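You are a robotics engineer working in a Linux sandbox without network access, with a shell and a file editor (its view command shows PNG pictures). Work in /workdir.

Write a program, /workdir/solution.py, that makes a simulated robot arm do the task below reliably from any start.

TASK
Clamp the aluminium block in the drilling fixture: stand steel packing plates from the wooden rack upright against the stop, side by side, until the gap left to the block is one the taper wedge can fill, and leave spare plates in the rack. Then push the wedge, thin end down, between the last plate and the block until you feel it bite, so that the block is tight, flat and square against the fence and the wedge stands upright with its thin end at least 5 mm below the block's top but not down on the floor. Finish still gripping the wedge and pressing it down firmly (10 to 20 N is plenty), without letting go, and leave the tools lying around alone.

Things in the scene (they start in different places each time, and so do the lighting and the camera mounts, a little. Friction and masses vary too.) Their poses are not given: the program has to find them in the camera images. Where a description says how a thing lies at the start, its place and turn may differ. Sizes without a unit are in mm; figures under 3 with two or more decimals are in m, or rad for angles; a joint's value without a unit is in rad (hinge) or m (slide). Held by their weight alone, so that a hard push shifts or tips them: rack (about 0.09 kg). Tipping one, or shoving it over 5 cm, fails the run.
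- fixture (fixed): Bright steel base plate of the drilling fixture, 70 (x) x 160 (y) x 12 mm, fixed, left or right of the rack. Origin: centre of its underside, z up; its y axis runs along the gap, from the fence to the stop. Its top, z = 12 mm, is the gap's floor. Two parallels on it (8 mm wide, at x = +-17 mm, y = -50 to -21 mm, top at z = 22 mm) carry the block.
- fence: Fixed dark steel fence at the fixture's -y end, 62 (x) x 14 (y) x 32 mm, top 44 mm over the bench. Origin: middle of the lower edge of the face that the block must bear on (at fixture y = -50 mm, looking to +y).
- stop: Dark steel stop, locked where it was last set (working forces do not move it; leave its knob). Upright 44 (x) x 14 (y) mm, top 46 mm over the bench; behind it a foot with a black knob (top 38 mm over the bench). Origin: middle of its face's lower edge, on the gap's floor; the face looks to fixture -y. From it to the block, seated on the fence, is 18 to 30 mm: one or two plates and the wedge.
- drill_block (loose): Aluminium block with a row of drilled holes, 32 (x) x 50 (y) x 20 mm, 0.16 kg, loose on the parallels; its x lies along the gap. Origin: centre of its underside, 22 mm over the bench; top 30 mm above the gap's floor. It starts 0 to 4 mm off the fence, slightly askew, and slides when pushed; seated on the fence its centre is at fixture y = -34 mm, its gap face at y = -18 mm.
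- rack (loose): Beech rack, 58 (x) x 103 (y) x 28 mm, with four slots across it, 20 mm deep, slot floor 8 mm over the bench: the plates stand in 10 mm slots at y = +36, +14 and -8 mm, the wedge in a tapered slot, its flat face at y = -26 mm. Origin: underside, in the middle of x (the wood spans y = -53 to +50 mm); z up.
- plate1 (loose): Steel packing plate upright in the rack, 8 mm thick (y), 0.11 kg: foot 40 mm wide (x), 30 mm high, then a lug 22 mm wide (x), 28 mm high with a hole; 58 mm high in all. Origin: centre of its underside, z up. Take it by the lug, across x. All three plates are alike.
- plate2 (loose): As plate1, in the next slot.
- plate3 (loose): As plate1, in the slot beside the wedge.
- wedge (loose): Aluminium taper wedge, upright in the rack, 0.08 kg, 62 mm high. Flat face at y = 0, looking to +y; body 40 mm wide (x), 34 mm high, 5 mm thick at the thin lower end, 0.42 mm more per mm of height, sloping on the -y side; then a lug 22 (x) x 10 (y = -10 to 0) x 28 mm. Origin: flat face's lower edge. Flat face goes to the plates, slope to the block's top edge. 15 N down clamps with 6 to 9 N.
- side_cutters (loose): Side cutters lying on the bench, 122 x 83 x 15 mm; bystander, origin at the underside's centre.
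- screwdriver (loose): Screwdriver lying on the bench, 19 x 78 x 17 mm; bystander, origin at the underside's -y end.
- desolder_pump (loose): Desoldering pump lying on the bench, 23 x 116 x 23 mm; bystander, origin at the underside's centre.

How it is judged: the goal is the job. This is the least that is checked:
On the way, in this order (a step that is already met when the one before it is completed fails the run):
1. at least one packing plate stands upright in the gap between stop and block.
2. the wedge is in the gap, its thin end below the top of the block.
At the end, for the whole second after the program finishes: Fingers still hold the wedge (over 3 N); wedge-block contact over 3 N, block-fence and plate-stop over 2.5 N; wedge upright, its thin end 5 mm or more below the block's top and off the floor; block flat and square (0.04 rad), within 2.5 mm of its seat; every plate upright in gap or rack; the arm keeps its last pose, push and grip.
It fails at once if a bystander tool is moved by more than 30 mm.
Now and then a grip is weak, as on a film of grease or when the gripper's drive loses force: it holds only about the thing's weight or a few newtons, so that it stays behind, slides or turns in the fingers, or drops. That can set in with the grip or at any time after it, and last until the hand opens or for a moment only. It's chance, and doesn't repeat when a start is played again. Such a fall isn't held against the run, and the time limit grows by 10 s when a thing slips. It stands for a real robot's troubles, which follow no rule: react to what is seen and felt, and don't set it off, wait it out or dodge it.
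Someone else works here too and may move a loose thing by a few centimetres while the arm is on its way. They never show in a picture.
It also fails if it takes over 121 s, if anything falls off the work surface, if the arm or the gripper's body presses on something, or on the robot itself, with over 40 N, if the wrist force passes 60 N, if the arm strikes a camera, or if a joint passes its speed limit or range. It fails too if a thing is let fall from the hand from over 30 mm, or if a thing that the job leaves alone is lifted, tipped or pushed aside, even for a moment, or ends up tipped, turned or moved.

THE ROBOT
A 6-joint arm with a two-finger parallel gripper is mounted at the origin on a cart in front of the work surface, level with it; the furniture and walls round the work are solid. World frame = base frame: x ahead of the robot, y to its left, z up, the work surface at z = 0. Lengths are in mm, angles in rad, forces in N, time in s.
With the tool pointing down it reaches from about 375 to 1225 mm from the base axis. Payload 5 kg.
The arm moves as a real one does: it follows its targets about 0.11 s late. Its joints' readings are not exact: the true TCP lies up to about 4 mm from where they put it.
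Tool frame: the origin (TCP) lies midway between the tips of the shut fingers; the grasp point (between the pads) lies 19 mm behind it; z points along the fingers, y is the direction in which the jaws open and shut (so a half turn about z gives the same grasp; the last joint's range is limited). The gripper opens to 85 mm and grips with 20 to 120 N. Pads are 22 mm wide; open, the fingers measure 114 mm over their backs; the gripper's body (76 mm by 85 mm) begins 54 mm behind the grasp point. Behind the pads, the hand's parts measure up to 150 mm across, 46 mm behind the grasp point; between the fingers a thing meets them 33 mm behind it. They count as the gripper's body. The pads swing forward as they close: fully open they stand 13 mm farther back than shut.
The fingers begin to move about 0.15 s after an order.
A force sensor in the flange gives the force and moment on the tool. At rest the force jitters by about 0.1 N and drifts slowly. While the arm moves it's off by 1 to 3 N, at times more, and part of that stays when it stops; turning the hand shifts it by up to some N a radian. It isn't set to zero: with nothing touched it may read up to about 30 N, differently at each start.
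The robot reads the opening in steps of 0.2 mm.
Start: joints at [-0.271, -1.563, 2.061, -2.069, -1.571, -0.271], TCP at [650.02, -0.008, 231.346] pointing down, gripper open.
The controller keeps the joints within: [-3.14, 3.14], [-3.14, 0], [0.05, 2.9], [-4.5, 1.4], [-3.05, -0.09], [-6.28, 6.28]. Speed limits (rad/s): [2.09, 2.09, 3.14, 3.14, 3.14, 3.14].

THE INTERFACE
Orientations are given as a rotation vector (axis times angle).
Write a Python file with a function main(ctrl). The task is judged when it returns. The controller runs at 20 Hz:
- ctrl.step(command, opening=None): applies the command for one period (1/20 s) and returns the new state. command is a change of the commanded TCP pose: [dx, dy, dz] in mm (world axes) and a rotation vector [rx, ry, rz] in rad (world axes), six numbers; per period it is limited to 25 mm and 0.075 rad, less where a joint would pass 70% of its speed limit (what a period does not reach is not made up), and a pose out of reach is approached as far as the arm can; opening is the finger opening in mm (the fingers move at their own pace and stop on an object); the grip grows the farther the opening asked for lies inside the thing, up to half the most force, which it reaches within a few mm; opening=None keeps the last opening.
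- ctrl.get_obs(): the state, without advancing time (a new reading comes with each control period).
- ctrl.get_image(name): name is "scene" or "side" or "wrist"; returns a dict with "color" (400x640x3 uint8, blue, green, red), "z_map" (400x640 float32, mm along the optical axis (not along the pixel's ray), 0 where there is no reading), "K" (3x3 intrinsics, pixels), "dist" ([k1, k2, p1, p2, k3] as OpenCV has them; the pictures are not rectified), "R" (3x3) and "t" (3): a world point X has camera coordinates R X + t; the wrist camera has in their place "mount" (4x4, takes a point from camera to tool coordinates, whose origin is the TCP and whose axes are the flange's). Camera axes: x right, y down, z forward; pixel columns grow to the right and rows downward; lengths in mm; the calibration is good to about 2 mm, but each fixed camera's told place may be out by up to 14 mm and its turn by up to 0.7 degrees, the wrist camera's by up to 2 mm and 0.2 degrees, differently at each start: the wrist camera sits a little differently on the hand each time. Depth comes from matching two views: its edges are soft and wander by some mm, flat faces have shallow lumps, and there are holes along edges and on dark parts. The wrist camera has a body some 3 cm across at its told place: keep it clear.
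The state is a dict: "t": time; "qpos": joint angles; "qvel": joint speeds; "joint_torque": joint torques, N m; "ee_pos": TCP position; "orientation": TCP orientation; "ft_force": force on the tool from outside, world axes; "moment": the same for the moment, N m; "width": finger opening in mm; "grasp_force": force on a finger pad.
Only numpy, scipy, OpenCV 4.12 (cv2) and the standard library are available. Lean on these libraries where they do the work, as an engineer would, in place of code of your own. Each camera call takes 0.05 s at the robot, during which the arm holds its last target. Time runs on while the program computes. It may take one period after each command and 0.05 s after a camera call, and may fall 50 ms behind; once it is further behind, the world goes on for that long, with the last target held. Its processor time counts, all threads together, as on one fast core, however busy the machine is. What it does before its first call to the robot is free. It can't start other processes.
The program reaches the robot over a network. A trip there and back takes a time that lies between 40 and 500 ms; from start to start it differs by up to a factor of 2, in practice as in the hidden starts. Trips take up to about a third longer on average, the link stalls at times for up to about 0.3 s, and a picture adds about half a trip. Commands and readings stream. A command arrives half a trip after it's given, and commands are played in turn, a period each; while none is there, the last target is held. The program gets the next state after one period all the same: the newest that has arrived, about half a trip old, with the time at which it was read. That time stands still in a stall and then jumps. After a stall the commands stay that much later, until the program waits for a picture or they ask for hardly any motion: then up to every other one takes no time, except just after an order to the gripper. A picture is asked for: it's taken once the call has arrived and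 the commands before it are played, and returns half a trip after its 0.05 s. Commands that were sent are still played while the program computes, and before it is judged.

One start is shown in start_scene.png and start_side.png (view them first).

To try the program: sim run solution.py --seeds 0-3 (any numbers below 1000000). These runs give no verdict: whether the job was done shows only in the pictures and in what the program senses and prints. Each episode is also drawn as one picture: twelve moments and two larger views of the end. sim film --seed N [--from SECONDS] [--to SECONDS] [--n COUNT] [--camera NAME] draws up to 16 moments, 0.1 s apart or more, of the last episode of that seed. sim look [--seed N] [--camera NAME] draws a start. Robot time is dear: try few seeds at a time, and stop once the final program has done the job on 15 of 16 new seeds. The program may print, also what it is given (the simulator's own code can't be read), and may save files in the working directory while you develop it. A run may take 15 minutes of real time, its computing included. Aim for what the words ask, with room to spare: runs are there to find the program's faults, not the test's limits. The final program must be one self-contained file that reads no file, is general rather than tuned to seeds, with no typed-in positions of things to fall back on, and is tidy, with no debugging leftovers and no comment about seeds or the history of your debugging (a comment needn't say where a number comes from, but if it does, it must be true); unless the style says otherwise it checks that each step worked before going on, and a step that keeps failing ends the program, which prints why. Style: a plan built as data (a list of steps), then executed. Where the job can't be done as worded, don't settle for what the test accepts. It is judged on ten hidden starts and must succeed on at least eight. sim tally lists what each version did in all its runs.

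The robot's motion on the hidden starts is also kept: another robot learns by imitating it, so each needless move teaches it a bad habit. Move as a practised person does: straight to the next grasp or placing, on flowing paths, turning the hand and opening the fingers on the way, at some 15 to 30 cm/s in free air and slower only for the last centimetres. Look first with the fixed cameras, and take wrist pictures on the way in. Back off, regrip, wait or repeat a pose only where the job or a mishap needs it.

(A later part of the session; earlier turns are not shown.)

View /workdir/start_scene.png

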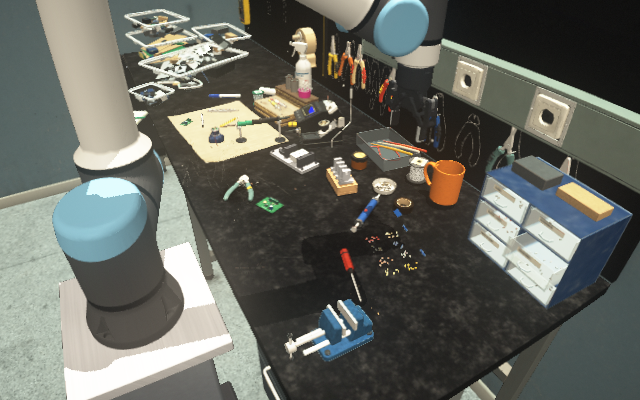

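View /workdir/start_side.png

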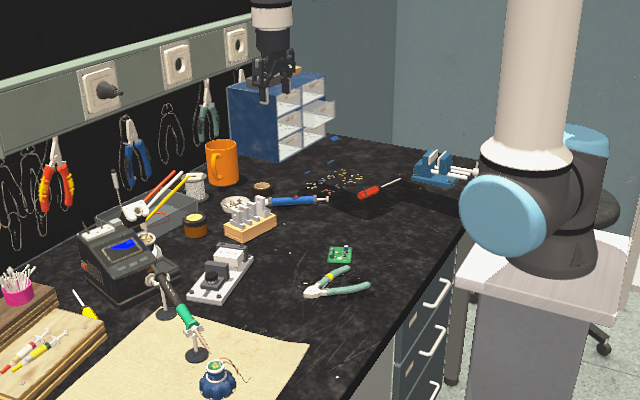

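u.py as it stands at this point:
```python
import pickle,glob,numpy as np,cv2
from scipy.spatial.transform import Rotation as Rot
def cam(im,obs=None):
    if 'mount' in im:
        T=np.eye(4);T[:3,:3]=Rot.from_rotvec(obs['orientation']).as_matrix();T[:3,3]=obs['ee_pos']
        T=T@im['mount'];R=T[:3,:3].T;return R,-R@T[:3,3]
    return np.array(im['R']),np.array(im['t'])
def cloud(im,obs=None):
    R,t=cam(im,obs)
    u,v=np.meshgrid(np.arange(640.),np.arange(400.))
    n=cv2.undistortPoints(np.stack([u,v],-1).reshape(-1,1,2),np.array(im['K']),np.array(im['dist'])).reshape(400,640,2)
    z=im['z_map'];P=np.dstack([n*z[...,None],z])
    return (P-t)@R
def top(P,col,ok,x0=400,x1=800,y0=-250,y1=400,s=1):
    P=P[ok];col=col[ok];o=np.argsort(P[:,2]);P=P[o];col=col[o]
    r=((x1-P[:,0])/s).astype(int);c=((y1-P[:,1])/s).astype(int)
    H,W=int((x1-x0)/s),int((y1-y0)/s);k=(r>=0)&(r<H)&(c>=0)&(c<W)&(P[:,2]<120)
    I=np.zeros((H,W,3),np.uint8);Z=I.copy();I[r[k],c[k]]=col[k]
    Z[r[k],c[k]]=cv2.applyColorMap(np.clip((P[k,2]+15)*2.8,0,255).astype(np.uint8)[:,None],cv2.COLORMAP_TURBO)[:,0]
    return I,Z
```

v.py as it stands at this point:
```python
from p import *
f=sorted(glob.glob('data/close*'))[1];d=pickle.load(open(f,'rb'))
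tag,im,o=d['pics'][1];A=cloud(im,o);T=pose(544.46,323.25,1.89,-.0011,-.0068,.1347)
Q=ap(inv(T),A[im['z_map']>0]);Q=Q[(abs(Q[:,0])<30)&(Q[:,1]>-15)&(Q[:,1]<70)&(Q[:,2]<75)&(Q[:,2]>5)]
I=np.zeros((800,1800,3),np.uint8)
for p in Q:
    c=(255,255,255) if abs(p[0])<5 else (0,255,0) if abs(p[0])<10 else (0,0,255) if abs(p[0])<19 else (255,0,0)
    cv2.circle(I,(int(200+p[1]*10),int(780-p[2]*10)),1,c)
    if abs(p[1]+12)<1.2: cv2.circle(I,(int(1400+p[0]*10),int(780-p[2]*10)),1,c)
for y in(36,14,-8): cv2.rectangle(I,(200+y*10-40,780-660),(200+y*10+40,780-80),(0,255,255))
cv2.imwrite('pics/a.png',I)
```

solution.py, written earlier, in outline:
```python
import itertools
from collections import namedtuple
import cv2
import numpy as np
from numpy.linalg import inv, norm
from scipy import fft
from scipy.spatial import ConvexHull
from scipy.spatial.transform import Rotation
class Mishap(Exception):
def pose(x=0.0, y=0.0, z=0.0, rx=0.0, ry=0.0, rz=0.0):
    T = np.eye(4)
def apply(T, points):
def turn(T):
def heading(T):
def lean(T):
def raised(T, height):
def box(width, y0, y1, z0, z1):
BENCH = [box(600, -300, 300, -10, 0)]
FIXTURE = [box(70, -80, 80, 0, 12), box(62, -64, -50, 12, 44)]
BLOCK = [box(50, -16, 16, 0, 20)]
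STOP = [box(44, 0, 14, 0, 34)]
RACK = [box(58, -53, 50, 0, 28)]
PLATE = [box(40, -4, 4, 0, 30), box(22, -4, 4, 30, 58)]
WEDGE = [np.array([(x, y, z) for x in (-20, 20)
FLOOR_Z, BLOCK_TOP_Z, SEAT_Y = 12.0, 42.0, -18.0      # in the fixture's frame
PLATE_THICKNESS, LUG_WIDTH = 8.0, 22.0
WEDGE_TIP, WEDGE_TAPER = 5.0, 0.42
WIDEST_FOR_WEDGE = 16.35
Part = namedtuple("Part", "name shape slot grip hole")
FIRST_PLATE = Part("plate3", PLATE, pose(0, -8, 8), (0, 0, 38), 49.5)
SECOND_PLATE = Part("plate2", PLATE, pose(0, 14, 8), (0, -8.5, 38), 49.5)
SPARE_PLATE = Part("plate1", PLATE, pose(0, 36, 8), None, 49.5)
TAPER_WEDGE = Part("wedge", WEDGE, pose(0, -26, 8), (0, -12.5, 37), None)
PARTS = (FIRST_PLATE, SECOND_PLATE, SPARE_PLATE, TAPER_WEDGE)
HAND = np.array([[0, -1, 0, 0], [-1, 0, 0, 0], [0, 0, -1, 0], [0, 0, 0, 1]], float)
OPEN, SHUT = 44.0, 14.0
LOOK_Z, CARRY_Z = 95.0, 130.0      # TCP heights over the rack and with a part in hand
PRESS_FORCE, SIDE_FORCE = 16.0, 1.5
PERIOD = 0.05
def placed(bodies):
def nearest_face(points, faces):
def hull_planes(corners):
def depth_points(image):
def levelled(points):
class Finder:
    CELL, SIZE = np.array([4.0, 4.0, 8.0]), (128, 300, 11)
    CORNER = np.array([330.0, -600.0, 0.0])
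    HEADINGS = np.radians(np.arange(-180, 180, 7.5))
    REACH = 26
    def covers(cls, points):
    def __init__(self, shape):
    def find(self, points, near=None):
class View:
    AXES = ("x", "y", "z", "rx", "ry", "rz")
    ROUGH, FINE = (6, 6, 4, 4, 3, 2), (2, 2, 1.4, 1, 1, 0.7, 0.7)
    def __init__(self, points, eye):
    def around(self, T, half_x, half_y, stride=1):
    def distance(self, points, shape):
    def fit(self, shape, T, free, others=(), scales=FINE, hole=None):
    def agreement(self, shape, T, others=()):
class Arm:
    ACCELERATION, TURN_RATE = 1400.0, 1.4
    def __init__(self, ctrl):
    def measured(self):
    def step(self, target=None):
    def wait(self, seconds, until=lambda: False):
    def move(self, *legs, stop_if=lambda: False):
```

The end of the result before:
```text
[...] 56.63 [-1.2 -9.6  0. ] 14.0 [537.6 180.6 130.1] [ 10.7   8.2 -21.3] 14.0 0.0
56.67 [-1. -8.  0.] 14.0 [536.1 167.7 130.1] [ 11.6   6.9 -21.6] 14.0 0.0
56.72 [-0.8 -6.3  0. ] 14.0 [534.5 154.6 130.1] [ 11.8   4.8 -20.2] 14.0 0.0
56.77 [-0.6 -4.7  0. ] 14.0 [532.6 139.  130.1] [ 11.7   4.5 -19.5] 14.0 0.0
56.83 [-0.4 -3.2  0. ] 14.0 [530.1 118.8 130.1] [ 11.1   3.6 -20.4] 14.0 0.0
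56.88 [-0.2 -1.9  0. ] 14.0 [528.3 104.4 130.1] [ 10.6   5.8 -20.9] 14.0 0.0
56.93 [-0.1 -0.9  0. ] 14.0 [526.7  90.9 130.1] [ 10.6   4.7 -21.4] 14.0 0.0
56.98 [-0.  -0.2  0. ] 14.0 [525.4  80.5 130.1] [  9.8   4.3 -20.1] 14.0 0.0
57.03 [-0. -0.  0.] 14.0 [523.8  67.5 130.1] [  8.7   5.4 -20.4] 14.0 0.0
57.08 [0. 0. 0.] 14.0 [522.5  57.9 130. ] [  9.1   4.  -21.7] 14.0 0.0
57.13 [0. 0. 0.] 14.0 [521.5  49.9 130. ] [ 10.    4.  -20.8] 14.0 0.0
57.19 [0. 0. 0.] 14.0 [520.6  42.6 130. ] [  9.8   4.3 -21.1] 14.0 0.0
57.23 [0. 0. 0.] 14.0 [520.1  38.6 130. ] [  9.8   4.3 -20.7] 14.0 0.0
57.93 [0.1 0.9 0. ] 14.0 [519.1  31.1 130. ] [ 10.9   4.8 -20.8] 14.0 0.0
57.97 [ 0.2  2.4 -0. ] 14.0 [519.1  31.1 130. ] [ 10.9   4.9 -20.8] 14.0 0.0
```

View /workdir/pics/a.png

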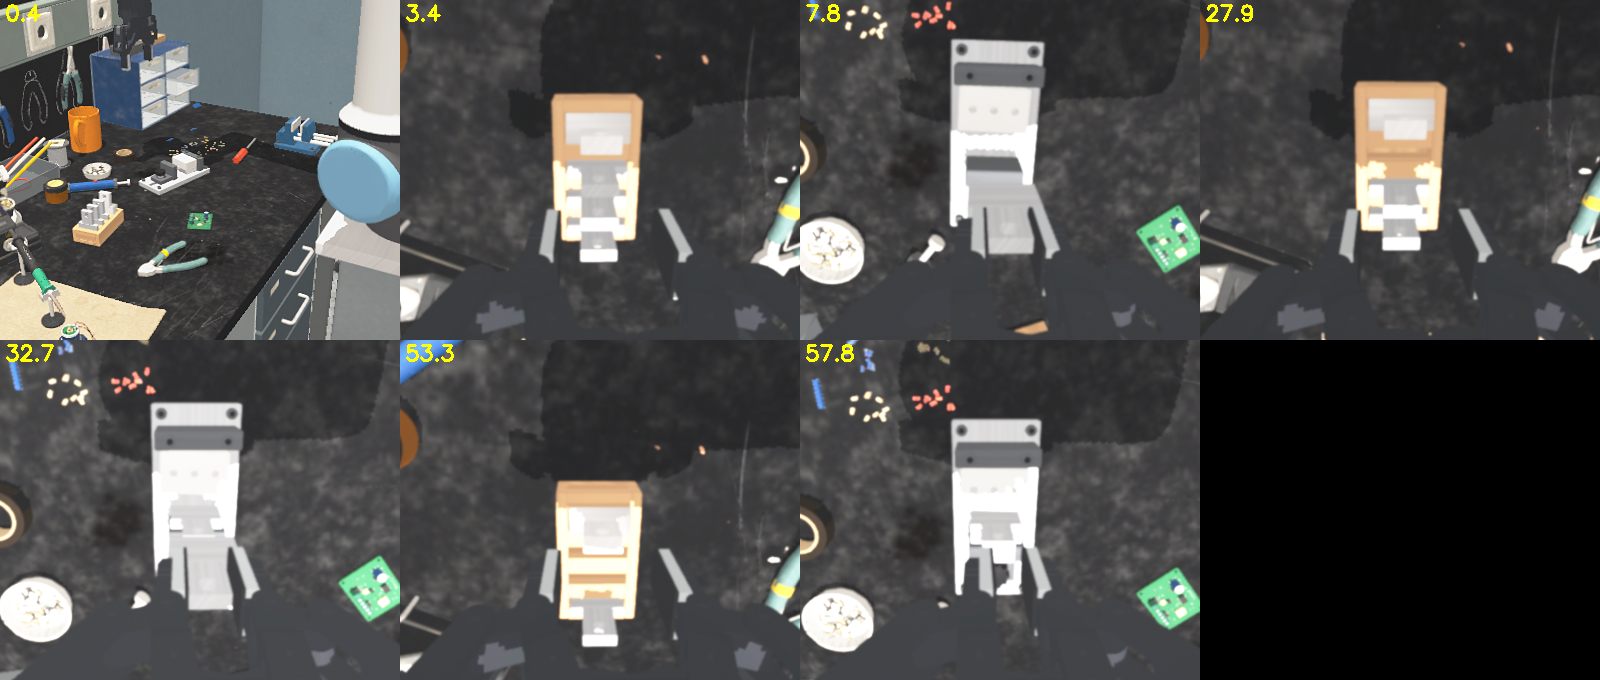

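```bash
cd /workdir; cat > v.py <<'E'
from u import *
from solution import *
np.set_printoptions(linewidth=220,precision=3,suppress=True)
rows=[]
for f,ks in(('data/run_223876895.pkl',(2,4,6)),('data/run_223827164.pkl',(2,3,4))):
  d=pickle.load(open(f,'rb'));r=[]
  for k in ks:
    n,im,o,_=d['pics'][k]
    P=apply(im['mount'],depth_points(im))[im['z_map']>0]
    q=P[(abs(P[:,1])<8.5)&(abs(P[:,0])<40)&(P[:,2]>-30)&(P[:,2]<125)]
    I=np.zeros((900,600,3),np.uint8)
    for x in range(-40,40,5): I[:,300-x*7]=40
    for p in q: I[int(180+p[2]*5.7),int(300-p[0]*7)]=(255,255,255) if abs(p[1])>6 else (0,200,0)
    r.append(I)
    if k==2 or (k==4 and len(d['pics'])>6):
        for lo,hi in((-16,0),(0,16),(16,33),(-16,33)):
            s=q[(q[:,2]>lo)&(q[:,2]<hi)&((abs(q[:,1])>6)|(q[:,2]>-4))];s=s[abs(s[:,0]-np.median(s[:,0]))<1.5]
            print(k,lo,hi,np.polyfit(s[:,2],s[:,0],1),s[:,0].mean())
  rows.append(np.hstack(r))
cv2.imwrite('pics/a.png',np.vstack(rows))
E
python3 v.py
```

View /workdir/pics/a.png

```text
2 -16 0 [0.013 4.758] 4.675890564274366
2 0 16 [-0.033  4.864] 4.61970780149919
2 16 33 [0.006 4.08 ] 4.2333847676065215
2 -16 33 [-0.014  4.64 ] 4.499985014862754
4 -16 0 [ 0.022 -3.531] -3.671802266400687
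4 0 16 [ 0.003 -3.568] -3.54758697803666
4 16 33 [-0.031 -2.988] -3.7398693635139244
4 -16 33 [-0.003 -3.612] -3.6417790788559885
2 -16 0 [0.025 5.048] 4.894608043310133
2 0 16 [-0.029  5.116] 4.899033525290378
2 16 33 [-0.005  4.524] 4.411266544132152
2 -16 33 [-0.015  4.878] 4.73018155873541
```

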